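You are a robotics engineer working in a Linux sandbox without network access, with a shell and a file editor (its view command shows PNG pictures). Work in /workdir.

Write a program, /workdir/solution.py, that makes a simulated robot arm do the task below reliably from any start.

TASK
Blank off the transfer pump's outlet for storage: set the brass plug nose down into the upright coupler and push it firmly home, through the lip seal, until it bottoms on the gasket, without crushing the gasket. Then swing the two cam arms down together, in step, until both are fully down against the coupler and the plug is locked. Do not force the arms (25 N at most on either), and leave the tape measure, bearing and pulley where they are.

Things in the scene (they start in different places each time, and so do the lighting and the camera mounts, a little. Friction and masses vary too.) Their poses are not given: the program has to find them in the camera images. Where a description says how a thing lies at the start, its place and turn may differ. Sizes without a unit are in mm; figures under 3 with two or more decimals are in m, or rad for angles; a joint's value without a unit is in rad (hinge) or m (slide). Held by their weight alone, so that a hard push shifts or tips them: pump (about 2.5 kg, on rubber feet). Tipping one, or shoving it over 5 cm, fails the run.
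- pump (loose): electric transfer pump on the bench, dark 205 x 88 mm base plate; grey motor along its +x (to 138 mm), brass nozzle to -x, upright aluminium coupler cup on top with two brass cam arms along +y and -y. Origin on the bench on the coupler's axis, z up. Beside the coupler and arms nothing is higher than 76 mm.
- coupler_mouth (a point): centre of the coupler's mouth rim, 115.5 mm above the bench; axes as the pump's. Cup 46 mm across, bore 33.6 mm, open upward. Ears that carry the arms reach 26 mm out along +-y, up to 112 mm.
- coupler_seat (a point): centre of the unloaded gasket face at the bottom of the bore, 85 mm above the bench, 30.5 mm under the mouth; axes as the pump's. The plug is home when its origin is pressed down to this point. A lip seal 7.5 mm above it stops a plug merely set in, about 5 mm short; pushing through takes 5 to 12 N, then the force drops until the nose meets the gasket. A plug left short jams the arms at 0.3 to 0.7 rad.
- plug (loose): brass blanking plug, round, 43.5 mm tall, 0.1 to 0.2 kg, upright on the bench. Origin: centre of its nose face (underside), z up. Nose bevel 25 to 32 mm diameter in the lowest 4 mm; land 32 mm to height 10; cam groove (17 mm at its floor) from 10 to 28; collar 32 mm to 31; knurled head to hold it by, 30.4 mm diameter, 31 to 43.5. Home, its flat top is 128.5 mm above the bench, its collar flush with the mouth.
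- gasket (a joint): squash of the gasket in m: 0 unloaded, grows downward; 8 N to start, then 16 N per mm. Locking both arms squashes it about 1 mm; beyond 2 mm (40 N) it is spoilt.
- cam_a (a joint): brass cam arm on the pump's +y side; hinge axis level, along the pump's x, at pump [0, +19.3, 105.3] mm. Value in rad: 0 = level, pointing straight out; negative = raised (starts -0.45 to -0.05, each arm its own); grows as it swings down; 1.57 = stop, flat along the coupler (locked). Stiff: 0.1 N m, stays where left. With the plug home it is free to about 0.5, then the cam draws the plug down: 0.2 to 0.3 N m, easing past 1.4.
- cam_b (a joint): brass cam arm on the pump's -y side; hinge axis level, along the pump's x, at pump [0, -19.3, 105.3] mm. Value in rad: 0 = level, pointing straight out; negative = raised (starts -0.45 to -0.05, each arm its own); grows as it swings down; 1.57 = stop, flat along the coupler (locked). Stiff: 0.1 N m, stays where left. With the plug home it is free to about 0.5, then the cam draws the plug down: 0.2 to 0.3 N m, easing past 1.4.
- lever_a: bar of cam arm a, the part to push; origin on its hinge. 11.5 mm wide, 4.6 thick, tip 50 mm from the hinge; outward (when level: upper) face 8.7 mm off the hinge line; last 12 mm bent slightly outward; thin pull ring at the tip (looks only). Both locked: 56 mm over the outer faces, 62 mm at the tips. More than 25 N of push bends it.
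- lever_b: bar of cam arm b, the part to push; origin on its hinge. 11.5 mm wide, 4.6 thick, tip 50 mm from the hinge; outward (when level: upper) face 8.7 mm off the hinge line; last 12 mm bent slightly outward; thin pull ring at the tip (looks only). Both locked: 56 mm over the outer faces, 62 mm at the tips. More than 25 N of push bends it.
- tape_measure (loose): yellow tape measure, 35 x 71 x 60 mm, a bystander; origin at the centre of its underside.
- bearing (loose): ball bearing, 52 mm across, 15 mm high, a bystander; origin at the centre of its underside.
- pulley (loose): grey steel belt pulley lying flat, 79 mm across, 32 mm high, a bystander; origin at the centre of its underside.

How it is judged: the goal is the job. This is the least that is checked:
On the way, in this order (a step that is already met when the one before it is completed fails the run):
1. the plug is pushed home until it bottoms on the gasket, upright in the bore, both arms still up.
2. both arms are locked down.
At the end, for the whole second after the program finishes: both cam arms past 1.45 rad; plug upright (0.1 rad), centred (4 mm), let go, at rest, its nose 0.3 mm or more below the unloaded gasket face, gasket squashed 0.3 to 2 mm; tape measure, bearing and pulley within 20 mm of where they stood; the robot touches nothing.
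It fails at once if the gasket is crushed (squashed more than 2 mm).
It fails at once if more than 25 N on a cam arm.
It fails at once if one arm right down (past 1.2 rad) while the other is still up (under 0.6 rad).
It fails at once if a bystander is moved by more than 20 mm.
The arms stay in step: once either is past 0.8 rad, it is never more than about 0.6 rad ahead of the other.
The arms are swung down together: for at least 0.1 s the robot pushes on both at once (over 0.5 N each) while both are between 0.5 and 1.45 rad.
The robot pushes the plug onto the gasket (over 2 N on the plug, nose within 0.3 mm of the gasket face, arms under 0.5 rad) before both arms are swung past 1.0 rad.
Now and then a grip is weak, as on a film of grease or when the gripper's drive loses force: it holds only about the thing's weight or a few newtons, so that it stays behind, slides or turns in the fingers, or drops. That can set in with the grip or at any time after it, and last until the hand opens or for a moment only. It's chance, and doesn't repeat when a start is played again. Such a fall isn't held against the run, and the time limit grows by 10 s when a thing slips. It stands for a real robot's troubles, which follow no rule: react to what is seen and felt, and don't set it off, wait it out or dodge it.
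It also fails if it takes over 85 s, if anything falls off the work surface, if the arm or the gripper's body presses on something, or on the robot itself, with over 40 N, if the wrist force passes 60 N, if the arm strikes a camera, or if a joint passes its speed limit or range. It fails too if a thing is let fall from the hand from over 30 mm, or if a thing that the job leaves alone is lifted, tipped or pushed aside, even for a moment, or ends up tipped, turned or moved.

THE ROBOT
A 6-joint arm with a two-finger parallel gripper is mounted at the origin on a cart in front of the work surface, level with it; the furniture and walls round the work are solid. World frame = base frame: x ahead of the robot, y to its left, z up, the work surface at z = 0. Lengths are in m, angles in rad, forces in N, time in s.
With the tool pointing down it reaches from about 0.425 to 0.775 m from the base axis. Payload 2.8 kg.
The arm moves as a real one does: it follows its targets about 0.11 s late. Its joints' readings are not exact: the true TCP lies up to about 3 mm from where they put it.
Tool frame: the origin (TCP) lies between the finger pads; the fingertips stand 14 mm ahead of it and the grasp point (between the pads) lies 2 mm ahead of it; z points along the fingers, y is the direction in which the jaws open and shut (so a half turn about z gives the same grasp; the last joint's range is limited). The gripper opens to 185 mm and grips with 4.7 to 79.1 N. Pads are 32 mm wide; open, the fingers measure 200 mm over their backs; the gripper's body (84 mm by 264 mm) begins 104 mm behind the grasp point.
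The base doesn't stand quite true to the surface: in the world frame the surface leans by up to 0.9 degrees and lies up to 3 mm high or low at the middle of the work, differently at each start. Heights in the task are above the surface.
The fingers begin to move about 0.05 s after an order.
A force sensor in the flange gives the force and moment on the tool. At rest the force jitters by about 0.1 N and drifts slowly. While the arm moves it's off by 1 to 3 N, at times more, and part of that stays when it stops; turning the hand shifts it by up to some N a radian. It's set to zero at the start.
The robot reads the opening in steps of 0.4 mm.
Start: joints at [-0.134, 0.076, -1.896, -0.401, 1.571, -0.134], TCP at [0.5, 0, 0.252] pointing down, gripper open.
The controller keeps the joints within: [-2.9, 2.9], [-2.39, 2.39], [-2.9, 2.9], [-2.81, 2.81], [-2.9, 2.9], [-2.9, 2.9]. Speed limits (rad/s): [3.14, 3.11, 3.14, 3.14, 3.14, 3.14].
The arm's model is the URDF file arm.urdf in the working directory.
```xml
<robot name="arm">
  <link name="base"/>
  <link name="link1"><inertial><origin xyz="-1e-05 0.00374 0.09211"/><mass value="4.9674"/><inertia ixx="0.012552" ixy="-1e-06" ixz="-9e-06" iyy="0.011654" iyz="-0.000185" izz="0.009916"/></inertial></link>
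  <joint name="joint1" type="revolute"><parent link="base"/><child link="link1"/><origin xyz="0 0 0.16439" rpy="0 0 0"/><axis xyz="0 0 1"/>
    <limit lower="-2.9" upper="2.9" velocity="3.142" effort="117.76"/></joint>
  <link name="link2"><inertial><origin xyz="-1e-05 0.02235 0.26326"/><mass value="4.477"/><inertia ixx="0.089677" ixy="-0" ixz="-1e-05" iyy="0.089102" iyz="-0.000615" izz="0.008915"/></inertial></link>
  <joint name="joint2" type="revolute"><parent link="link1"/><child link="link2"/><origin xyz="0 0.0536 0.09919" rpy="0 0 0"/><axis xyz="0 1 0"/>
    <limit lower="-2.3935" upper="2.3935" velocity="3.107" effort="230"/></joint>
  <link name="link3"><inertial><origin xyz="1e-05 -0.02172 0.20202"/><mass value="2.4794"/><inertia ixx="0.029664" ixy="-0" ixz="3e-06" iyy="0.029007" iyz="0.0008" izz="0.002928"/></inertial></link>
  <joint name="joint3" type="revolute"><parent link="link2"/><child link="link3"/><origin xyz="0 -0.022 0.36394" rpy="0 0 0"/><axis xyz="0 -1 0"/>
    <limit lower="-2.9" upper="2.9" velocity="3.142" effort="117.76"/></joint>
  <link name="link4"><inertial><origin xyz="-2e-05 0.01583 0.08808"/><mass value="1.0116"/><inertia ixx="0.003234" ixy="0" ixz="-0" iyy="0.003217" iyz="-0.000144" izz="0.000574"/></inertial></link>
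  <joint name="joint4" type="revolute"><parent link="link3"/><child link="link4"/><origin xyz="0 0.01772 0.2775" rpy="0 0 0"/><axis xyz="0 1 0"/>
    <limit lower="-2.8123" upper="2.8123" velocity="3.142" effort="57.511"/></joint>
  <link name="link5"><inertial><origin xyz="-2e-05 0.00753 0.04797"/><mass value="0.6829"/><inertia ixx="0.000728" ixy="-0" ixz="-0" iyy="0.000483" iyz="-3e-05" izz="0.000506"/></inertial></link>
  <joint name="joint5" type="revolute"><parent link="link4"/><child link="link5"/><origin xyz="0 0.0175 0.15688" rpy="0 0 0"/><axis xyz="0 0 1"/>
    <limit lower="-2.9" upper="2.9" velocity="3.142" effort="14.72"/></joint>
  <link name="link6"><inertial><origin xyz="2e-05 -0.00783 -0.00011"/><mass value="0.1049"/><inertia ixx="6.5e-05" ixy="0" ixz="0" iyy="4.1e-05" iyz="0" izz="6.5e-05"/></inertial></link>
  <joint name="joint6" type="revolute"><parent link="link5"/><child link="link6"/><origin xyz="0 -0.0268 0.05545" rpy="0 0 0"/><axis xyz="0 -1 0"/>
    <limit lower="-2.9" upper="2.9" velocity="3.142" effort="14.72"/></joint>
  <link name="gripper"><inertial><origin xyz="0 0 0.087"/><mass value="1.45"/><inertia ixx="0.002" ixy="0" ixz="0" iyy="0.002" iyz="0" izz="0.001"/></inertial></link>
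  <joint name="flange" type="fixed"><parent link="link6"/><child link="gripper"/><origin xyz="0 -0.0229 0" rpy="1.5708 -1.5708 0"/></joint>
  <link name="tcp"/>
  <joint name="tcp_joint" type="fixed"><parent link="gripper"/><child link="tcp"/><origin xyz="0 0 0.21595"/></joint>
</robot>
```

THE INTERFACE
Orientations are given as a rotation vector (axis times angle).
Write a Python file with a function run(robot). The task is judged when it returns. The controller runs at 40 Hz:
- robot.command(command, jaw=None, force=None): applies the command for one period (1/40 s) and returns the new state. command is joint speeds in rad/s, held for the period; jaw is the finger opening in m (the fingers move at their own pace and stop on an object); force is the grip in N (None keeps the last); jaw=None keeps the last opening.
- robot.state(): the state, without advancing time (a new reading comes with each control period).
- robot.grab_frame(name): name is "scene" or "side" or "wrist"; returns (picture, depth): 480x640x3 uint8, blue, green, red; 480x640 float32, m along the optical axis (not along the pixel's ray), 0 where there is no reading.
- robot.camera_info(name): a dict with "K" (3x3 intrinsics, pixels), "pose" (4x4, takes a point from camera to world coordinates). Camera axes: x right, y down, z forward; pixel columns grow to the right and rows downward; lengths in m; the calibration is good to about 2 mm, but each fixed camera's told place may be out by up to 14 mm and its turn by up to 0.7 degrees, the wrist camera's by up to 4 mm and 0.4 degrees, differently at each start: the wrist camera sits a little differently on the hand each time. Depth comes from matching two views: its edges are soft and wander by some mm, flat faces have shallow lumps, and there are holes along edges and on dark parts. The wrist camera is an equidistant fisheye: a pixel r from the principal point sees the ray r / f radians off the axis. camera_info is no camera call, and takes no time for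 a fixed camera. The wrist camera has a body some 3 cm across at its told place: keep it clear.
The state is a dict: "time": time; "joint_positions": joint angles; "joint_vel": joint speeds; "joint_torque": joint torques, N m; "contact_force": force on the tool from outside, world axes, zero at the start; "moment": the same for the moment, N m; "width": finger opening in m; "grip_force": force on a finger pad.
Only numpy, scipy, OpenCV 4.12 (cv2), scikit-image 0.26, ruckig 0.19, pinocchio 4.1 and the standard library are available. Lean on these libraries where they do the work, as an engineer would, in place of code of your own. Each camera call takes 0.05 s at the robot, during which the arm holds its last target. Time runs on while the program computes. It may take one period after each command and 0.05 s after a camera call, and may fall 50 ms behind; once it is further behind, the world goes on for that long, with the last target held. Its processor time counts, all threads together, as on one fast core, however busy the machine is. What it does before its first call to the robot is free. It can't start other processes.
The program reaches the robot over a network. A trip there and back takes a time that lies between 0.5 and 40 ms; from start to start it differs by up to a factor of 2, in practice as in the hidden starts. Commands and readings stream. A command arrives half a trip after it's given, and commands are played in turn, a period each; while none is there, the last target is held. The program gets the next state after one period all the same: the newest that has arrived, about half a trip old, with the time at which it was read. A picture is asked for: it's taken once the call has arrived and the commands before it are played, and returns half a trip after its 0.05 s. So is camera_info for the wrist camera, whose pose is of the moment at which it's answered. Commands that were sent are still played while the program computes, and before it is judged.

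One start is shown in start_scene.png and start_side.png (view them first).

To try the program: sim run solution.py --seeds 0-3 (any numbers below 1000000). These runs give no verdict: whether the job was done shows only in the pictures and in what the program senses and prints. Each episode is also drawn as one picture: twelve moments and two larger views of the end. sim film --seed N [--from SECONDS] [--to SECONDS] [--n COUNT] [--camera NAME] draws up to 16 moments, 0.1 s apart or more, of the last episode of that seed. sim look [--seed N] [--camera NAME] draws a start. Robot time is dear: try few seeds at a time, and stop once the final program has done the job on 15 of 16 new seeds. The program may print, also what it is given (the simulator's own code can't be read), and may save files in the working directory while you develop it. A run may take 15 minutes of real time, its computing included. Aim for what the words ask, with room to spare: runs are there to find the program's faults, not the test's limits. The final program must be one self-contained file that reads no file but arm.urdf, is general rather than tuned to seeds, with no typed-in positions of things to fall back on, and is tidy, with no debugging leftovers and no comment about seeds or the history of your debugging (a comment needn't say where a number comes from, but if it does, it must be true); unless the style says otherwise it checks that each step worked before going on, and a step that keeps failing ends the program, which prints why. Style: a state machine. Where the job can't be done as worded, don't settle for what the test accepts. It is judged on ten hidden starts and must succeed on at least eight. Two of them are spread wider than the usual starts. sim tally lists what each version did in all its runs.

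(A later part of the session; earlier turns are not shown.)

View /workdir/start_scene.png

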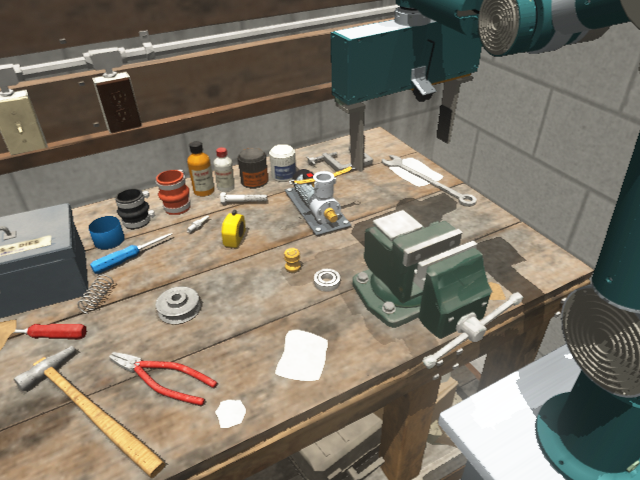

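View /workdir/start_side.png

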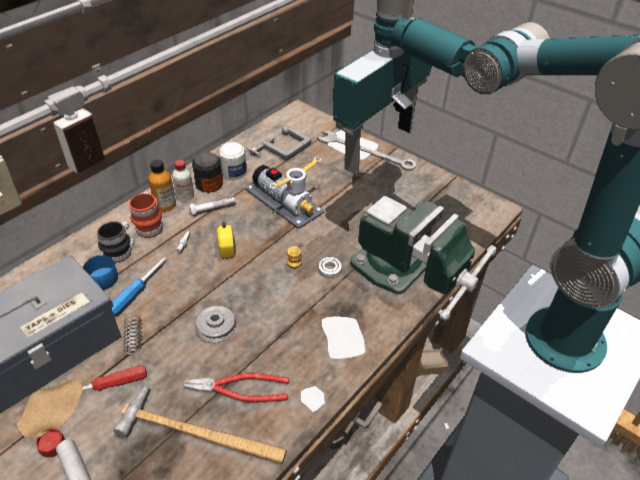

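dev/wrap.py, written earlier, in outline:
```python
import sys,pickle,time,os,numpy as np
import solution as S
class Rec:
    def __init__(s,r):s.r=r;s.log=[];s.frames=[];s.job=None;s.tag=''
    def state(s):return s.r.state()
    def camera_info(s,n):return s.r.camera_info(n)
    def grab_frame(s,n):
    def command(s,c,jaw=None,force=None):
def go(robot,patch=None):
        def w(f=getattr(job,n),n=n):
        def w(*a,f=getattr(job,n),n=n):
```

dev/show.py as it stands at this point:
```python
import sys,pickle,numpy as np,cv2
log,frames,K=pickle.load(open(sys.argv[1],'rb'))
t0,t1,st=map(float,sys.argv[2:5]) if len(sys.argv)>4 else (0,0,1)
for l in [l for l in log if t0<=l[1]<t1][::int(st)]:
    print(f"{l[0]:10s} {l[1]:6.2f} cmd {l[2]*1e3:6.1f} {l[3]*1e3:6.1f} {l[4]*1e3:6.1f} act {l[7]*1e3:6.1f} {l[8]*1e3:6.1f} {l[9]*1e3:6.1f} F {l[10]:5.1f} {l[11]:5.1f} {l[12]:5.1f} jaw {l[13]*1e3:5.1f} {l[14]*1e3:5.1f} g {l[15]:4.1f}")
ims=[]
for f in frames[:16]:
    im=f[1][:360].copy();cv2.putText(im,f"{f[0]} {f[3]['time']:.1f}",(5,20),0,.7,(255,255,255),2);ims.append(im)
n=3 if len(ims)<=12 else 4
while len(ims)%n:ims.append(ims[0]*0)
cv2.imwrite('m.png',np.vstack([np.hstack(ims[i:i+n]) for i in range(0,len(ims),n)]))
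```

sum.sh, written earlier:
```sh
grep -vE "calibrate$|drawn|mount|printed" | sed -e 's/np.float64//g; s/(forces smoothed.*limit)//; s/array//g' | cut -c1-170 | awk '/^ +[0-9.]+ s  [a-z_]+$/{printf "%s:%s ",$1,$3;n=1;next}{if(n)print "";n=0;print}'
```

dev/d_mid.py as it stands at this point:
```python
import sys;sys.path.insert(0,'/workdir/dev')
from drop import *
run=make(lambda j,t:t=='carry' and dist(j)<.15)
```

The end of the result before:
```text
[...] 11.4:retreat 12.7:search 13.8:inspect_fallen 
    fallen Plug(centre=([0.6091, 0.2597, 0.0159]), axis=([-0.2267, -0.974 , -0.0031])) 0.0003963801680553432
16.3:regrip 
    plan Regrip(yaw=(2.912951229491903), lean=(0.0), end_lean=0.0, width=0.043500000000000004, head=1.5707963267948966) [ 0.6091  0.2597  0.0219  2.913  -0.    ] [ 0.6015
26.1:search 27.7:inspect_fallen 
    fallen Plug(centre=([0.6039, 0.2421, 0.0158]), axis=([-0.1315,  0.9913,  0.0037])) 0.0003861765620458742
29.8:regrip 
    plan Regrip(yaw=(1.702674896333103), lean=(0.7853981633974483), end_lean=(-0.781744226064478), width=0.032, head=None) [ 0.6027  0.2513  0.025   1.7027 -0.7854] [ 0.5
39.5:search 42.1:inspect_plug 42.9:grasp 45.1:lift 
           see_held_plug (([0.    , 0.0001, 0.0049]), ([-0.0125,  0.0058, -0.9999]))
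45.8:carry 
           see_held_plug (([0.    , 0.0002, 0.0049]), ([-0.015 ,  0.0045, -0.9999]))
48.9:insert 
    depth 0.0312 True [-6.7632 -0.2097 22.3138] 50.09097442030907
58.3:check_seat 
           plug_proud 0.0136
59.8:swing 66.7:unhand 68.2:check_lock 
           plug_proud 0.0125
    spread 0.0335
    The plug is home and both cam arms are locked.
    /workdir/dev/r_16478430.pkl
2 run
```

```bash
cd /workdir; cat > dev/d_faults.py <<'E'
import sys;sys.path.insert(0,'/workdir/dev')
import wrap as W,numpy as np
def patch(job):
    r=job.robot;c=r.command;N={'lift':0,'swing':0,'insert':0}
    for n in N:
        def w(f=getattr(job,n),n=n):
            N[n]+=1
            if n=='insert' and N[n]==1:job.coupler.mouth[:2]+=[.0022,-.002]
            return f()
        setattr(job,n,w)
    def command(v,**k):
        if r.tag in('lift','swing') and N[r.tag]==1:k['force']=4.7
        return c(v,**k)
    r.command=command
def run(robot):W.go(robot,patch)
E
sim run dev/d_faults.py --seeds 23-24 | sh dev/sum.sh
```

```text
seed 23: ran (77.06 s, 0.89 s of it while the program computed)
  peaks : {'wrist_N': 24.73, 'joint_speed': 0.68}
0.1:survey 0.8:locate_coupler 2.3:inspect_plug 4.7:grasp 6.8:lift 
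           see_held_plug (([-0.0005,  0.0001,  0.0046]), ([ 0.0073, -0.0039, -1.    ]))
             failed: the grip on the plug is weak
7.5:put_back 10.2:search 11.0:inspect_plug 11.8:grasp 14.0:lift 
             failed: the hand bumped into something
14.7:retreat 16.0:search 16.9:inspect_plug 17.7:grasp 19.9:lift 
           see_held_plug (([-0.0002,  0.0001,  0.0044]), ([ 0.0041,  0.0046, -1.    ]))
20.6:carry 
           see_held_plug (([-0.0002,  0.0001,  0.0087]), ([-0.0039,  0.0012, -1.    ]))
24.8:insert 
             failed: the plug has caught in the coupler's mouth
28.3:carry 
           see_held_plug (([-0.0002,  0.0001,  0.0087]), ([ 0.0053,  0.0047, -1.    ]))
28.6:insert 
             failed: the plug has caught in the coupler's mouth
32.6:carry 
           see_held_plug (([-0.0002,  0.0001,  0.0087]), ([ 0.0097,  0.0038, -0.9999]))
33.0:insert 
    depth 0.0308 True [-5.8076  4.4276 21.977 ] 50.118330270051956
43.3:check_seat 
           plug_proud 0.0135
44.8:swing 
             failed: the cam arms stopped 68.9 mm apart
51.7:unhand 
             failed: the hand bumped into something
51.9:retreat 
             failed: the hand bumped into something
52.8:retreat 53.6:search 55.6:inspect_mouth 56.3:check_seat 
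           plug_proud 0.0126
57.9:press_home 
    short -0.002617278884887192 [-8.7353  1.2179 23.1972]
65.3:check_seat 
           plug_proud 0.0124
66.3:swing 73.1:unhand 74.6:check_lock 
           plug_proud 0.0124
    spread 0.03225
    The plug is home and both cam arms are locked.
    /workdir/dev/r_16607070.pkl
seed 24: ran (50.95 s, 0.59 s of it while the program computed)
  peaks : {'wrist_N': 24.42, 'joint_speed': 0.68}
0.1:survey 0.7:locate_coupler 2.4:inspect_plug 4.3:grasp 6.5:lift 
           see_held_plug (([0.0003, 0.0003, 0.0048]), ([ 0.0019,  0.0122, -0.9999]))
             failed: the grip on the plug is weak
7.2:put_back 9.9:search 10.7:inspect_plug 11.5:grasp 13.7:lift 
           see_held_plug (([0.0001, 0.0002, 0.0047]), ([-0.0023,  0.021 , -0.9998]))
14.4:carry 
           see_held_plug (([0.0001, 0.0003, 0.0048]), ([ 0.005 ,  0.0133, -0.9999]))
17.5:insert 
             failed: the plug has caught in the coupler's mouth
20.9:carry 
           see_held_plug (([0.0001, 0.0003, 0.0047]), ([ 0.0034,  0.0227, -0.9997]))
21.3:insert 
    depth 0.0262 True [-6.6833  2.0906 22.4548] 50.256133675575256
30.0:check_seat 
           plug_proud 0.0136
31.5:press_home 
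    short -0.0016056092239071507 [-7.6679  2.1213 23.0128]
39.2:check_seat 
           plug_proud 0.0136
40.2:swing 47.0:unhand 48.5:check_lock 
           plug_proud 0.0124
    spread 0.033
    The plug is home and both cam arms are locked.
    /workdir/dev/r_16577177.pkl
2 run
```

```bash
cd /workdir; S="python dev/show.py dev/r_16607070.pkl"; $S 13.2 14.9 2 | cut -c1-; echo; $S 20.6 24.8 8|cut -c11-; echo; $S 26.5 28.3 3|cut -c11-; echo; $S 49 53.6 3|cut -c1-; echo; python dev/show.py dev/r_16577177.pkl 19 28.5 5 | cut -c11-
```

```text
grasp       13.21 cmd  592.8  407.0   53.9 act  593.1  407.0   60.2 F  -0.5  -0.2   1.7 jaw  48.0  47.9 g  0.0
grasp       13.26 cmd  592.8  407.0   51.6 act  592.9  407.0   56.4 F   0.1  -0.3   1.2 jaw  48.0  47.9 g  0.0
grasp       13.31 cmd  592.8  407.0   50.2 act  592.8  406.9   53.3 F  -0.1  -0.1   1.5 jaw  48.0  47.9 g  0.0
grasp       13.36 cmd  592.8  407.0   49.4 act  592.7  406.9   51.0 F  -0.2  -0.2   1.8 jaw  48.0  47.9 g  0.0
grasp       13.41 cmd  592.8  407.0   49.2 act  592.6  406.9   49.6 F   0.1  -0.5   1.4 jaw  48.0  47.9 g  0.0
grasp       13.46 cmd  592.8  407.0   49.2 act  592.7  407.0   49.0 F  -0.2  -0.2   1.3 jaw  48.0  47.9 g  0.0
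grasp       13.51 cmd  592.8  407.0   49.2 act  592.9  407.0   49.1 F  -0.4  -0.2   1.3 jaw  48.0  47.9 g  0.0
grasp       13.56 cmd  592.8  407.0   49.2 act  593.0  407.1   49.2 F  -0.2  -0.1   1.6 jaw  48.0  47.9 g  0.0
grasp       13.61 cmd  592.8  407.0   49.2 act  593.0  407.1   49.2 F  -0.1  -0.1   1.2 jaw  48.0  47.9 g  0.0
grasp       13.66 cmd  592.8  407.0   49.2 act  593.0  407.1   49.2 F  -0.1  -0.1   1.2 jaw   0.0  47.9 g  0.0
grasp       13.71 cmd  592.8  407.0   49.2 act  593.0  407.1   49.2 F  -0.1  -0.2   1.3 jaw   0.0  47.9 g  0.0
grasp       13.76 cmd  592.8  407.0   49.2 act  593.0  407.1   49.2 F  -0.3  -0.1   1.4 jaw   0.0  43.0 g  0.0
grasp       13.81 cmd  592.8  407.0   49.2 act  593.0  407.1   49.2 F  -0.2  -0.0   1.3 jaw   0.0  35.1 g  0.0
grasp       13.86 cmd  592.8  407.0   49.2 act  593.1  407.1   49.2 F   0.2  -2.6   2.8 jaw   0.0  29.1 g 50.1
grasp       13.91 cmd  592.8  407.0   49.2 act  593.0  407.2   49.2 F  -0.3  -0.6   1.4 jaw   0.0  29.1 g 50.0
grasp       13.96 cmd  592.8  407.0   49.2 act  593.0  407.2   49.2 F  -0.5  -0.2   1.4 jaw   0.0  29.1 g 50.0
lift        14.01 cmd  592.8  407.0   49.2 act  593.0  407.2   49.2 F  -0.2  -0.5   1.5 jaw   0.0  29.1 g 50.0
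lift        14.06 cmd  592.8  407.0   49.4 act  593.1  407.2   49.2 F   0.1  -0.4   1.0 jaw   0.0  29.5 g 22.3
lift        14.11 cmd  592.8  407.0   50.2 act  593.0  407.2   49.2 F  -0.1  -0.3   1.4 jaw   0.0  29.8 g 14.1
lift        14.16 cmd  592.8  407.0   51.8 act  593.0  407.2   49.2 F  -0.3  -0.3   1.1 jaw   0.0  29.8 g 13.3
lift        14.21 cmd  592.8  407.0   53.9 act  593.0  407.2   49.2 F  -0.2  -0.5   0.6 jaw   0.0  29.8 g 13.2
lift        14.26 cmd  592.8  407.0   56.3 act  592.6  406.9   49.5 F   0.3  -0.1  -0.5 jaw   0.0  29.8 g 13.2
lift        14.31 cmd  592.8  407.0   58.5 act  591.9  406.5   50.5 F  -0.1   0.2  -0.8 jaw   0.0  29.8 g 13.2
lift        14.36 cmd  592.8  407.0   60.1 act  591.4  406.2   52.4 F   0.1  -0.0  -0.3 jaw   0.0  29.5 g 13.2
lift        14.41 cmd  592.8  407.0   61.0 act  591.1  406.0   54.7 F   0.0   0.0  -0.1 jaw   0.0  28.8 g 13.1
lift        14.46 cmd  592.8  407.0   61.2 act  591.9  406.4   57.8 F   1.6   0.4   2.2 jaw   0.0  14.2 g  0.0
lift        14.51 cmd  592.8  407.0   61.1 act  592.1  406.6   59.6 F   0.1   0.1   1.8 jaw   0.0   5.0 g  0.0
lift        14.56 cmd  592.8  407.0   60.6 act  592.1  406.6   60.1 F  -0.0   0.7   1.8 jaw   0.0   1.8 g  0.0
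lift        14.61 cmd  592.8  407.0   59.4 act  592.2  406.6   60.2 F  -0.1   0.4   1.2 jaw   0.0   0.7 g  0.0
lift        14.66 cmd  592.8  407.0   57.4 act  592.2  406.6   60.2 F   0.1   0.1   1.3 jaw   0.0   0.4 g  0.0
lift        14.71 cmd  592.8  407.0   55.1 act  592.2  406.6   60.1 F   0.1  -0.0   1.8 jaw   0.0   0.4 g  0.0
retreat     14.76 cmd  592.8  407.0   53.9 act  592.6  406.9   59.4 F  -0.4   0.1   1.7 jaw  48.0   0.4 g  0.0
retreat     14.81 cmd  592.8  407.0   53.9 act  593.0  407.1   57.9 F   0.4   0.3   1.6 jaw  48.0   2.5 g  0.0
retreat     14.86 cmd  592.8  407.0   53.9 act  593.7  407.4   57.2 F   1.8  -4.1  17.4 jaw  48.0   9.2 g  9.4

  20.61 cmd  596.7  404.1   61.3 act  596.3  403.7   60.4 F  -0.1  -0.1   0.3 jaw   0.0  29.1 g 50.0
  20.88 cmd  596.7  404.1   66.6 act  596.4  403.7   61.3 F  -0.3  -0.1  -0.5 jaw   0.0  29.1 g 50.0
  21.07 cmd  596.7  404.1   98.0 act  595.7  403.7   78.7 F   0.3   0.3  -1.7 jaw   0.0  28.0 g 50.1
  21.27 cmd  596.7  404.1  138.0 act  596.7  404.4  119.0 F  -0.3  -0.2  -0.9 jaw   0.0  27.7 g 50.0
  21.48 cmd  596.7  404.1  177.4 act  596.7  404.4  159.3 F   0.3   0.4  -0.2 jaw   0.0  27.7 g 50.0
  21.68 cmd  596.7  404.1  198.7 act  597.6  404.8  194.0 F  -0.6  -0.4   1.2 jaw   0.0  27.7 g 50.0
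  21.88 cmd  596.7  403.7  199.7 act  596.8  404.4  200.6 F   0.0  -0.2  -0.5 jaw   0.0  27.7 g 50.0
  22.07 cmd  598.1  386.2  199.7 act  596.0  400.8  200.4 F  -0.4   1.2  -0.3 jaw   0.0  27.7 g 50.0
  22.27 cmd  601.1  347.4  199.7 act  598.2  369.3  199.7 F   0.2   0.8  -0.7 jaw   0.0  27.7 g 50.0
  22.48 cmd  604.2  307.4  199.7 act  601.8  328.8  200.2 F  -0.5   0.1  -0.6 jaw   0.0  27.7 g 50.0
  22.68 cmd  607.3  267.4  199.7 act  605.0  288.7  200.2 F  -0.5   0.3   0.4 jaw   0.0  27.7 g 50.0
  22.88 cmd  610.4  227.4  199.7 act  608.4  248.4  200.3 F   0.4   0.3  -0.2 jaw   0.0  27.7 g 50.0
  23.07 cmd  613.4  187.4  199.7 act  611.7  207.7  200.0 F  -0.3  -1.0  -0.3 jaw   0.0  27.7 g 50.0
  23.27 cmd  616.5  147.4  199.7 act  614.8  167.6  200.1 F   0.4  -0.5   0.6 jaw   0.0  27.7 g 50.0
  23.48 cmd  619.6  107.4  199.7 act  618.0  127.5  200.1 F  -0.1   0.3   0.5 jaw   0.0  27.7 g 50.0
  23.68 cmd  622.7   67.4  199.7 act  621.1   87.4  200.1 F  -0.1   0.7  -0.3 jaw   0.0  27.7 g 50.0
  23.88 cmd  625.8   27.5  199.7 act  624.2   47.3  200.0 F   0.0  -0.5  -0.1 jaw   0.0  27.7 g 50.0
  24.07 cmd  628.0   -0.4  199.7 act  626.0   10.6  199.7 F  -0.1  -1.4   0.8 jaw   0.0  27.7 g 50.0
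  24.27 cmd  628.2   -3.5  199.5 act  627.2   -3.2  200.6 F   0.3  -0.1  -0.3 jaw   0.0  27.7 g 50.0
  24.48 cmd  628.2   -3.5  191.2 act  630.1   -3.5  199.3 F   0.4  -0.3   0.9 jaw   0.0  27.7 g 50.0
  24.68 cmd  628.2   -3.5  188.7 act  628.6   -3.3  189.2 F   0.2  -0.0  -0.6 jaw   0.0  27.7 g 50.0

  26.52 cmd  630.4   -5.5  171.6 act  630.6   -5.4  174.4 F  -0.3  -0.2   0.6 jaw   0.0  27.7 g 50.0
  26.59 cmd  630.4   -5.5  170.3 act  630.5   -5.4  172.2 F  -0.2   0.0  -0.2 jaw   0.0  27.7 g 50.0
  26.67 cmd  630.4   -5.5  169.4 act  630.4   -5.4  170.5 F  -0.0  -0.1  -0.4 jaw   0.0  27.7 g 50.0
  26.74 cmd  630.4   -5.5  168.9 act  630.4   -5.4  169.6 F  -0.2  -0.0  -0.2 jaw   0.0  27.7 g 50.0
  26.82 cmd  630.4   -5.5  168.4 act  630.5   -5.4  169.1 F  -0.0  -0.1  -0.3 jaw   0.0  27.7 g 50.0
  26.89 cmd  630.4   -5.5  167.9 act  630.6   -5.4  168.7 F   0.1   0.2  -0.1 jaw   0.0  27.7 g 50.0
  26.97 cmd  630.4   -5.5  167.3 act  630.6   -5.4  168.2 F  -0.1   0.4  -0.3 jaw   0.0  27.7 g 50.0
  27.04 cmd  630.4   -5.5  166.8 act  630.6   -5.4  167.7 F  -0.3   0.2  -0.1 jaw   0.0  27.7 g 50.0
  27.12 cmd  630.4   -5.5  166.3 act  630.6   -5.3  167.1 F  -1.0   0.8   1.5 jaw   0.0  27.7 g 50.0
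  27.19 cmd  630.4   -5.5  165.8 act  630.6   -5.3  166.7 F  -2.5   1.3   3.7 jaw   0.0  27.7 g 50.0
  27.27 cmd  630.4   -5.5  165.4 act  630.8   -5.3  166.5 F  -4.3   2.0   6.6 jaw   0.0  27.7 g 50.0
  27.34 cmd  630.2   -5.4  165.3 act  630.8   -5.3  166.4 F  -5.5   2.4   8.6 jaw   0.0  27.7 g 50.0
  27.42 cmd  630.1   -5.4  165.2 act  630.8   -5.3  166.3 F  -5.9   2.8   9.3 jaw   0.0  27.7 g 50.0
  27.49 cmd  630.1   -5.4  165.2 act  630.8   -5.3  166.2 F  -5.8   2.7   9.7 jaw   0.0  27.7 g 50.0
  27.57 cmd  630.1   -5.4  165.2 act  630.7   -5.3  166.2 F  -6.1   3.0  10.0 jaw   0.0  27.7 g 50.0
  27.64 cmd  630.1   -5.4  165.2 act  630.7   -5.3  166.2 F  -6.2   3.0  10.0 jaw   0.0  27.7 g 50.0
  27.72 cmd  630.1   -5.4  165.7 act  630.7   -5.3  166.2 F  -6.0   2.9  10.2 jaw   0.0  27.7 g 50.0
  27.79 cmd  630.1   -5.4  167.8 act  630.7   -5.3  166.2 F  -6.1   2.9  10.0 jaw   0.0  27.7 g 50.0
  27.87 cmd  630.1   -5.4  172.1 act  630.4   -5.2  165.9 F  -2.4   2.1   7.1 jaw   0.0  27.7 g 50.0
  27.94 cmd  630.1   -5.4  177.9 act  628.0   -5.0  165.3 F  -0.1   0.4  -2.0 jaw   0.0  27.7 g 50.0
  28.02 cmd  630.1   -5.4  183.7 act  627.5   -5.0  169.7 F   0.1  -0.1  -1.7 jaw   0.0  27.7 g 50.0
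  28.09 cmd  630.1   -5.4  188.5 act  628.9   -5.3  178.0 F   0.3  -0.2  -1.1 jaw   0.0  27.7 g 50.0
  28.17 cmd  630.1   -5.4  191.2 act  630.3   -5.5  185.8 F   0.1   0.1  -0.2 jaw   0.0  27.7 g 50.0
  28.24 cmd  630.1   -5.4  192.0 act  630.8   -5.6  190.6 F   0.4   0.1   0.5 jaw   0.0  27.7 g 50.0

swing       49.02 cmd  627.6   -4.2  111.9 act  628.2   -4.1  113.6 F   2.8   0.4   5.4 jaw  90.8  93.7 g  4.1
swing       49.09 cmd  627.6   -4.2  110.9 act  628.2   -4.1  112.6 F   3.2   0.2   5.1 jaw  90.2  93.4 g  4.1
swing       49.17 cmd  627.6   -4.2  110.0 act  628.2   -4.2  111.6 F   3.7   0.3   4.7 jaw  89.5  93.0 g  4.1
swing       49.24 cmd  627.7   -4.2  109.0 act  628.2   -4.2  110.6 F   4.6   0.9   4.5 jaw  88.7  92.7 g  4.1
swing       49.32 cmd  627.8   -4.2  108.1 act  628.1   -4.2  109.6 F   5.0   1.1   4.7 jaw  87.8  91.9 g  4.2
swing       49.39 cmd  628.0   -4.2  107.2 act  628.2   -4.2  108.6 F   4.5   0.5   4.7 jaw  86.9  91.2 g  4.4
swing       49.47 cmd  628.1   -4.2  106.4 act  628.2   -4.2  107.6 F   3.7   0.8   5.6 jaw  85.9  90.5 g  4.7
swing       49.54 cmd  628.2   -4.2  105.5 act  628.2   -4.2  106.6 F   2.6   0.2   5.9 jaw  84.9  89.8 g  5.0
swing       49.62 cmd  628.2   -4.2  104.6 act  628.2   -4.2  105.8 F   2.2   0.3   6.5 jaw  83.8  89.1 g  5.4
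swing       49.69 cmd  628.2   -4.2  103.8 act  628.2   -4.2  104.9 F   1.2   0.4   7.1 jaw  82.6  88.4 g  5.7
swing       49.77 cmd  628.2   -4.2  103.0 act  628.2   -4.2  104.2 F   0.9  -0.2   7.9 jaw  81.4  87.7 g  5.8
swing       49.84 cmd  628.2   -4.2  102.2 act  628.2   -4.2  103.4 F   0.3   0.1   8.2 jaw  80.1  87.0 g  6.0
swing       49.92 cmd  628.2   -4.2  101.5 act  628.2   -4.2  102.6 F  -0.1  -0.0   8.0 jaw  78.8  85.9 g  6.0
swing       49.99 cmd  628.2   -4.2  100.8 act  628.2   -4.2  101.9 F  -0.3  -0.4   8.2 jaw  77.4  85.2 g  6.1
swing       50.07 cmd  628.2   -4.2  100.1 act  628.2   -4.2  101.2 F  -0.2  -0.6   8.4 jaw  75.9  84.1 g  6.2
swing       50.14 cmd  628.2   -4.2   99.4 act  628.2   -4.2  100.5 F  -0.3  -1.0   8.7 jaw  74.4  83.4 g  6.2
swing       50.22 cmd  628.2   -4.2   98.7 act  628.2   -4.3   99.8 F  -0.6   0.0   8.5 jaw  72.9  82.4 g  6.2
swing       50.29 cmd  628.2   -4.2   98.1 act  628.2   -4.3   99.1 F  -0.6   0.1   8.8 jaw  71.3  81.3 g  6.2
swing       50.37 cmd  628.2   -4.2   97.5 act  628.2   -4.3   98.5 F  -0.8  -0.5   8.9 jaw  69.7  80.2 g  6.2
swing       50.44 cmd  628.2   -4.2   97.0 act  628.2   -4.4   97.9 F  -0.7  -0.5   8.9 jaw  68.0  79.2 g  6.2
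swing       50.52 cmd  628.2   -4.2   96.4 act  628.2   -4.4   97.3 F  -0.4  -0.8   8.4 jaw  66.3  77.7 g  6.1
swing       50.59 cmd  628.2   -4.2   95.9 act  628.2   -4.4   96.7 F  -0.6  -1.0   8.2 jaw  64.6  76.7 g  6.0
swing       50.67 cmd  628.2   -4.2   95.5 act  628.2   -4.4   96.2 F   0.1  -0.9   7.9 jaw  62.8  75.6 g  5.8
swing       50.74 cmd  628.2   -4.2   95.0 act  628.2   -4.5   95.7 F  -0.2  -1.0   7.8 jaw  61.0  74.6 g  5.8
swing       50.82 cmd  628.2   -4.2   94.6 act  628.1   -4.5   95.2 F   0.1  -0.9   7.5 jaw  59.1  73.1 g  5.6
swing       50.89 cmd  628.2   -4.2   94.2 act  628.1   -4.6   94.7 F   0.3  -0.8   7.1 jaw  57.3  72.1 g  5.5
swing       50.97 cmd  628.2   -4.2   93.9 act  628.1   -4.6   94.3 F   0.8  -1.1   6.8 jaw  56.0  70.6 g  5.4
swing       51.04 cmd  628.2   -4.2   93.9 act  628.0   -4.7   93.9 F   1.1  -1.5   6.5 jaw  55.4  69.6 g  5.3
swing       51.12 cmd  628.2   -4.2   93.9 act  628.0   -4.7   93.7 F   1.1  -1.6   6.4 jaw  54.8  69.2 g  5.3
swing       51.19 cmd  628.2   -4.2   93.9 act  628.0   -4.7   93.7 F   1.0  -1.8   6.0 jaw  54.2  68.9 g  5.2
swing       51.27 cmd  628.2   -4.2   93.9 act  628.0   -4.7   93.7 F   0.9  -1.5   6.0 jaw  53.6  68.9 g  5.2
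swing       51.34 cmd  628.2   -4.2   93.9 act  628.0   -4.7   93.7 F   1.2  -1.8   5.8 jaw  53.0  68.9 g  5.2
swing       51.42 cmd  628.2   -4.2   93.9 act  628.0   -4.7   93.7 F   1.3  -1.9   5.8 jaw  52.4  68.9 g  5.2
swing       51.49 cmd  628.2   -4.2   93.9 act  628.0   -4.7   93.7 F   1.2  -1.8   5.8 jaw  52.0  68.9 g  5.2
swing       51.57 cmd  628.2   -4.2   93.9 act  628.0   -4.7   93.7 F   1.1  -1.8   5.7 jaw  52.0  68.9 g  5.2
swing       51.64 cmd  628.2   -4.2   93.9 act  628.0   -4.7   93.7 F   1.1  -1.9   5.9 jaw  52.0  68.9 g  5.2
swing       51.72 cmd  628.2   -4.2   93.9 act  628.0   -4.7   93.7 F   0.9  -1.9   5.8 jaw  52.0  68.9 g  5.2
unhand      51.79 cmd  628.2   -4.2   93.9 act  627.4   -4.9   92.8 F   5.3  -3.4 -14.8 jaw  52.0  61.1 g  7.9
unhand      51.87 cmd  628.2   -4.2   93.9 act  627.3   -3.6   92.3 F   5.1   4.8   1.0 jaw  52.0  55.7 g 14.0
retreat     51.94 cmd  628.2   -4.2   93.9 act  627.3   -3.6   92.3 F   4.9   4.9   1.4 jaw  55.7  55.7 g 14.0
retreat     52.02 cmd  628.2   -4.2   93.9 act  627.3   -3.6   92.3 F   4.9   5.2   1.6 jaw  55.7  55.7 g  8.1
retreat     52.09 cmd  628.2   -4.2   93.9 act  627.3   -3.6   92.3 F   4.9   4.9   1.4 jaw  55.7  56.1 g  7.8
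retreat     52.17 cmd  628.2   -4.2   93.9 act  627.3   -3.6   92.3 F   4.6   5.5   1.7 jaw  55.7  56.1 g  7.8
retreat     52.24 cmd  628.2   -4.2   94.2 act  627.3   -3.6   92.3 F   4.8   5.2   1.9 jaw  55.7  56.1 g  7.8
retreat     52.32 cmd  628.2   -4.2   95.9 act  627.3   -3.6   92.3 F   4.8   5.0   1.6 jaw  55.7  56.1 g  7.8
retreat     52.39 cmd  628.2   -4.2  100.3 act  627.2   -3.6   92.4 F   8.8   4.7   0.2 jaw  55.7  56.1 g  7.8
retreat     52.47 cmd  628.2   -4.2  106.6 act  625.1   -3.8   92.6 F   8.4  -0.2 -10.3 jaw  55.7  56.1 g  8.7
retreat     52.54 cmd  628.2   -4.2  111.2 act  621.1   -3.7   93.5 F   1.5   0.3 -19.8 jaw  55.7  56.1 g  9.2
retreat     52.62 cmd  628.2   -4.2  104.3 act  621.0   -3.7   97.6 F  -4.1   1.4 -14.9 jaw  55.7  56.1 g  8.4
retreat     52.69 cmd  628.2   -4.2   98.5 act  622.4   -3.8   98.8 F  -9.2   1.8 -14.3 jaw  55.7  56.1 g  8.4
retreat     52.77 cmd  628.2   -4.2   95.1 act  625.7   -4.2   98.7 F -16.2   2.4   4.6 jaw  55.7  56.1 g  8.3
retreat     52.84 cmd  628.2   -4.2   94.5 act  628.5   -4.8   98.3 F -10.6   0.3   7.4 jaw  56.1  56.1 g  5.6
retreat     52.92 cmd  628.2   -4.2   94.5 act  629.7   -5.2   97.8 F  -1.7  -1.4   1.7 jaw  56.1  56.1 g  1.0
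retreat     52.99 cmd  628.2   -4.2   94.5 act  630.0   -5.2   97.7 F  -2.5  -1.4   2.3 jaw  56.1  56.1 g  1.3
retreat     53.07 cmd  628.2   -4.2   94.8 act  630.1   -5.3   97.6 F  -1.8  -2.3   3.3 jaw  56.1  56.1 g  1.4
retreat     53.14 cmd  628.2   -4.2   96.5 act  630.1   -5.3   97.4 F   0.5  -2.2   2.3 jaw  56.1  56.1 g  1.1
retreat     53.22 cmd  628.2   -4.2  100.9 act  630.0   -5.2   97.4 F   1.9  -2.6   2.8 jaw  56.1  56.1 g  1.0
retreat     53.29 cmd  628.2   -4.2  107.2 act  627.6   -4.7   97.0 F   5.8   3.0  -2.1 jaw  56.1  56.1 g  2.2
retreat     53.37 cmd  628.2   -4.2  114.0 act  625.0   -4.0   99.8 F   2.8   5.4  -7.1 jaw  56.1  56.1 g  2.9
retreat     53.44 cmd  628.2   -4.2  119.8 act  624.5   -3.9  105.9 F   2.0   5.5  -5.9 jaw  56.1  56.1 g  2.9
retreat     53.52 cmd  628.2   -4.2  123.3 act  625.1   -4.1  112.8 F   0.5   3.6  -4.0 jaw  56.1  56.1 g  1.9
retreat     53.59 cmd  628.2   -4.2  124.4 act  626.5   -4.4  118.9 F   0.3   0.4   0.5 jaw  56.1  56.1 g  0.0

  19.01 cmd  656.6  -41.1  166.4 act  656.8  -41.4  168.8 F   0.2  -0.5   0.3 jaw   0.0  29.1 g 50.0
  19.13 cmd  656.6  -41.1  164.8 act  656.6  -41.4  165.8 F   0.1  -0.3   0.6 jaw   0.0  29.1 g 50.0
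  19.26 cmd  656.6  -41.1  163.9 act  656.7  -41.4  164.5 F   0.3  -0.4   0.5 jaw   0.0  29.1 g 50.0
  19.38 cmd  656.6  -41.1  163.0 act  656.8  -41.5  163.9 F   0.2  -0.6   0.6 jaw   0.0  29.1 g 50.0
  19.51 cmd  656.6  -41.1  162.2 act  656.8  -41.5  163.0 F  -0.0   0.1   0.6 jaw   0.0  29.1 g 50.0
  19.63 cmd  656.6  -41.1  161.3 act  656.8  -41.5  162.1 F   0.2  -0.3   0.5 jaw   0.0  29.1 g 50.0
  19.76 cmd  656.6  -41.1  160.4 act  656.8  -41.5  161.3 F  -1.3   0.7   3.1 jaw   0.0  29.1 g 50.0
  19.88 cmd  656.6  -41.1  159.8 act  656.9  -41.5  160.8 F  -4.2   2.0   6.6 jaw   0.0  29.1 g 50.0
  20.01 cmd  656.4  -41.0  159.6 act  656.9  -41.5  160.6 F  -5.6   2.7   8.8 jaw   0.0  29.1 g 50.0
  20.13 cmd  656.4  -41.0  159.6 act  656.9  -41.4  160.5 F  -5.7   3.1   9.2 jaw   0.0  29.1 g 50.0
  20.26 cmd  656.4  -41.0  159.7 act  656.9  -41.4  160.5 F  -5.6   2.8   9.5 jaw   0.0  29.1 g 50.0
  20.38 cmd  656.4  -41.0  162.3 act  656.9  -41.4  160.5 F  -5.6   3.0   9.4 jaw   0.0  29.1 g 50.0
  20.51 cmd  656.4  -41.0  170.4 act  655.2  -41.2  159.7 F   0.4   1.3   1.8 jaw   0.0  29.1 g 50.0
  20.63 cmd  656.4  -41.0  180.3 act  654.0  -40.9  166.7 F  -0.4  -0.3  -1.2 jaw   0.0  29.1 g 50.0
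  20.76 cmd  656.4  -41.0  186.4 act  656.4  -41.1  180.5 F   0.4  -0.4   0.8 jaw   0.0  29.1 g 50.0
  20.88 cmd  656.4  -41.0  187.5 act  657.0  -41.1  187.2 F  -0.0  -0.4   0.8 jaw   0.0  29.1 g 50.0
  21.01 cmd  655.8  -40.6  188.0 act  656.4  -41.0  187.3 F   0.1  -0.4  -0.3 jaw   0.0  29.1 g 50.0
  21.13 cmd  655.5  -40.5  188.3 act  656.3  -40.9  188.3 F   0.3  -0.0   0.1 jaw   0.0  29.1 g 50.0
  21.26 cmd  655.5  -40.5  188.3 act  656.4  -40.9  189.2 F   0.1  -0.5  -0.0 jaw   0.0  29.1 g 50.0
  21.45 cmd  655.4  -40.5  188.2 act  656.3  -40.9  189.2 F   0.0  -0.3  -0.4 jaw   0.0  29.1 g 50.0
  21.57 cmd  655.4  -40.5  188.2 act  656.3  -40.9  189.2 F   0.2  -0.3  -0.3 jaw   0.0  29.1 g 50.0
  21.70 cmd  655.4  -40.5  188.2 act  656.3  -40.9  189.2 F   0.0  -0.3  -0.4 jaw   0.0  29.1 g 50.0
  21.82 cmd  655.4  -40.5  188.2 act  656.2  -40.9  189.0 F   0.5  -0.2  -0.2 jaw   0.0  29.1 g 50.0
  21.95 cmd  655.4  -40.5  188.2 act  655.7  -40.8  188.5 F   0.3  -0.3   0.0 jaw   0.0  29.1 g 50.0
  22.07 cmd  655.4  -40.5  186.7 act  655.6  -40.8  188.3 F   0.5   0.0   0.4 jaw   0.0  29.1 g 50.0
  22.20 cmd  655.4  -40.5  183.0 act  654.6  -40.7  186.9 F  -0.3   0.6   0.3 jaw   0.0  29.1 g 50.0
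  22.32 cmd  655.4  -40.5  179.2 act  655.3  -40.8  184.8 F  -0.1   0.0   1.2 jaw   0.0  29.1 g 50.0
  22.45 cmd  655.4  -40.5  175.5 act  655.3  -40.9  179.7 F  -0.2  -0.0   0.2 jaw   0.0  29.1 g 50.0
  22.57 cmd  655.4  -40.5  171.7 act  655.3  -40.6  175.0 F  -0.2   0.1  -0.1 jaw   0.0  29.1 g 50.0
  22.70 cmd  655.4  -40.5  168.1 act  655.5  -40.5  171.0 F   0.1   0.3   0.4 jaw   0.0  29.1 g 50.0
  22.82 cmd  655.4  -40.5  165.5 act  655.4  -40.4  167.3 F  -0.3   0.2  -0.0 jaw   0.0  29.1 g 50.0
  22.95 cmd  655.4  -40.5  164.4 act  655.4  -40.4  165.1 F   0.2   0.1   0.6 jaw   0.0  29.1 g 50.0
  23.07 cmd  655.4  -40.5  163.5 act  655.6  -40.5  164.2 F   0.0   0.2   0.7 jaw   0.0  29.1 g 50.0
  23.20 cmd  655.4  -40.5  162.6 act  655.7  -40.5  163.6 F  -0.6   0.6   1.3 jaw   0.0  29.5 g 15.0
  23.32 cmd  655.4  -40.5  161.8 act  655.6  -40.5  162.6 F  -0.4  -0.2   0.7 jaw   0.0  27.7 g 50.0
  23.45 cmd  655.4  -40.5  160.9 act  655.6  -40.5  161.6 F  -0.2   0.1   0.5 jaw   0.0  27.7 g 50.0
  23.57 cmd  655.4  -40.5  160.0 act  655.6  -40.5  160.7 F  -0.6  -0.1   0.6 jaw   0.0  27.7 g 50.0
  23.70 cmd  655.4  -40.5  159.1 act  655.6  -40.5  159.9 F   0.2   0.4   0.5 jaw   0.0  27.7 g 50.0
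  23.82 cmd  655.4  -40.5  158.3 act  655.6  -40.7  159.0 F  -0.0   0.3   0.7 jaw   0.0  27.7 g 50.0
  23.95 cmd  655.4  -40.5  157.2 act  655.6  -40.7  158.1 F  -0.2   0.1   0.7 jaw   0.0  27.7 g 50.0
  24.07 cmd  655.4  -40.5  155.8 act  655.6  -40.7  157.0 F  -0.3   0.3   0.3 jaw   0.0  27.7 g 50.0
  24.20 cmd  655.4  -40.5  154.0 act  655.6  -40.7  155.5 F  -0.3   0.3   0.5 jaw   0.0  27.7 g 50.0
  24.32 cmd  655.4  -40.5  152.0 act  655.6  -40.8  153.6 F  -0.2  -0.3   0.5 jaw   0.0  27.7 g 50.0
  24.45 cmd  655.4  -40.5  150.0 act  655.5  -40.5  151.5 F  -0.2   0.5   0.5 jaw   0.0  27.7 g 50.0
  24.57 cmd  655.4  -40.5  148.0 act  655.6  -40.4  149.5 F   0.0   0.3   0.2 jaw   0.0  27.7 g 50.0
  24.70 cmd  655.4  -40.5  146.0 act  655.6  -40.5  147.6 F   0.2   0.0   0.4 jaw   0.0  27.7 g 50.0
  24.82 cmd  655.4  -40.5  144.1 act  655.6  -40.5  145.6 F   0.4  -0.0   0.5 jaw   0.0  27.7 g 50.0
  24.95 cmd  655.4  -40.5  142.9 act  655.5  -40.5  143.8 F  -0.8   0.3   2.0 jaw   0.0  27.7 g 50.0
  25.07 cmd  655.4  -40.5  142.2 act  655.5  -40.6  142.8 F  -3.4   0.1   4.7 jaw   0.0  27.7 g 50.1
  25.20 cmd  655.3  -40.5  141.6 act  655.6  -40.6  142.5 F  -4.9  -0.1   5.9 jaw   0.0  27.7 g 50.1
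  25.32 cmd  655.1  -40.5  141.1 act  655.5  -40.6  141.9 F  -4.6  -0.6   6.2 jaw   0.0  27.7 g 50.1
  25.45 cmd  654.9  -40.5  140.6 act  655.4  -40.6  141.5 F  -3.8  -0.8   6.0 jaw   0.0  27.7 g 50.1
  25.57 cmd  654.8  -40.5  140.1 act  655.3  -40.6  140.9 F  -2.6  -0.3   5.8 jaw   0.0  27.7 g 50.1
  25.70 cmd  654.8  -40.5  139.5 act  655.2  -40.5  140.3 F  -2.0   0.7   6.0 jaw   0.0  27.7 g 50.1
  25.82 cmd  654.8  -40.5  139.0 act  655.2  -40.5  139.7 F  -2.0   0.6   6.0 jaw   0.0  27.7 g 50.0
  25.95 cmd  654.8  -40.5  138.5 act  655.1  -40.5  139.1 F  -1.6   0.7   6.4 jaw   0.0  27.7 g 50.0
  26.07 cmd  654.8  -40.5  138.0 act  655.1  -40.5  138.5 F  -1.4   0.7   5.9 jaw   0.0  27.7 g 50.0
  26.20 cmd  654.8  -40.5  137.5 act  655.1  -40.5  138.1 F  -3.3   1.2   9.3 jaw   0.0  27.7 g 50.1
  26.32 cmd  654.8  -40.5  137.0 act  655.2  -40.5  138.0 F  -5.5   2.0  12.1 jaw   0.0  27.7 g 50.1
  26.45 cmd  654.6  -40.4  136.7 act  655.2  -40.5  138.0 F  -6.3   2.4  13.2 jaw   0.0  27.7 g 50.1
  26.57 cmd  654.3  -40.3  136.3 act  655.2  -40.5  137.9 F  -6.0   2.6  14.8 jaw   0.0  27.7 g 50.2
  26.70 cmd  654.1  -40.2  136.0 act  655.2  -40.5  137.8 F  -6.3   2.6  15.9 jaw   0.0  27.7 g 50.2
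  26.82 cmd  653.9  -40.1  135.8 act  655.2  -40.5  137.6 F  -6.8   2.6  17.1 jaw   0.0  27.7 g 50.2
  26.95 cmd  653.7  -40.1  135.5 act  655.2  -40.5  137.5 F  -6.6   2.8  18.4 jaw   0.0  27.7 g 50.2
  27.07 cmd  653.5  -40.0  135.3 act  655.1  -40.5  137.5 F  -6.7   2.7  19.2 jaw   0.0  27.7 g 50.2
  27.20 cmd  653.3  -39.9  135.1 act  655.1  -40.5  137.4 F  -6.5   2.6  19.7 jaw   0.0  27.7 g 50.2
  27.32 cmd  653.2  -39.9  134.9 act  655.1  -40.5  137.3 F  -6.4   2.8  20.5 jaw   0.0  27.7 g 50.2
  27.45 cmd  653.0  -39.8  134.8 act  655.1  -40.5  137.2 F  -6.9   2.3  21.1 jaw   0.0  27.7 g 50.2
  27.57 cmd  652.9  -39.7  134.6 act  655.1  -40.3  137.2 F  -6.7   1.9  21.8 jaw   0.0  27.7 g 50.3
  27.70 cmd  652.8  -39.7  134.5 act  655.1  -40.3  137.1 F  -7.1   2.0  22.7 jaw   0.0  27.7 g 50.3
  27.82 cmd  652.8  -39.7  134.5 act  655.1  -40.3  137.1 F  -6.7   2.1  22.5 jaw   0.0  27.7 g 50.3
  27.95 cmd  655.0  -40.3  137.2 act  655.1  -40.3  137.1 F  -5.9   1.8  19.5 jaw   0.0  27.7 g 50.2
  28.07 cmd  654.9  -40.3  137.5 act  655.0  -40.3  137.3 F  -3.2   1.6  14.2 jaw   0.0  27.7 g 50.1
  28.20 cmd  654.9  -40.3  137.7 act  654.9  -40.3  137.3 F  -2.2   2.0  13.8 jaw   0.0  27.7 g 50.1
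  28.32 cmd  654.9  -40.3  138.0 act  654.9  -40.3  137.3 F  -2.0   2.1  12.9 jaw   0.0  27.7 g 50.1
  28.45 cmd  654.9  -40.3  138.1 act  654.5  -40.2  137.0 F  -1.0   0.8   8.8 jaw   0.0  29.8 g  5.0
```

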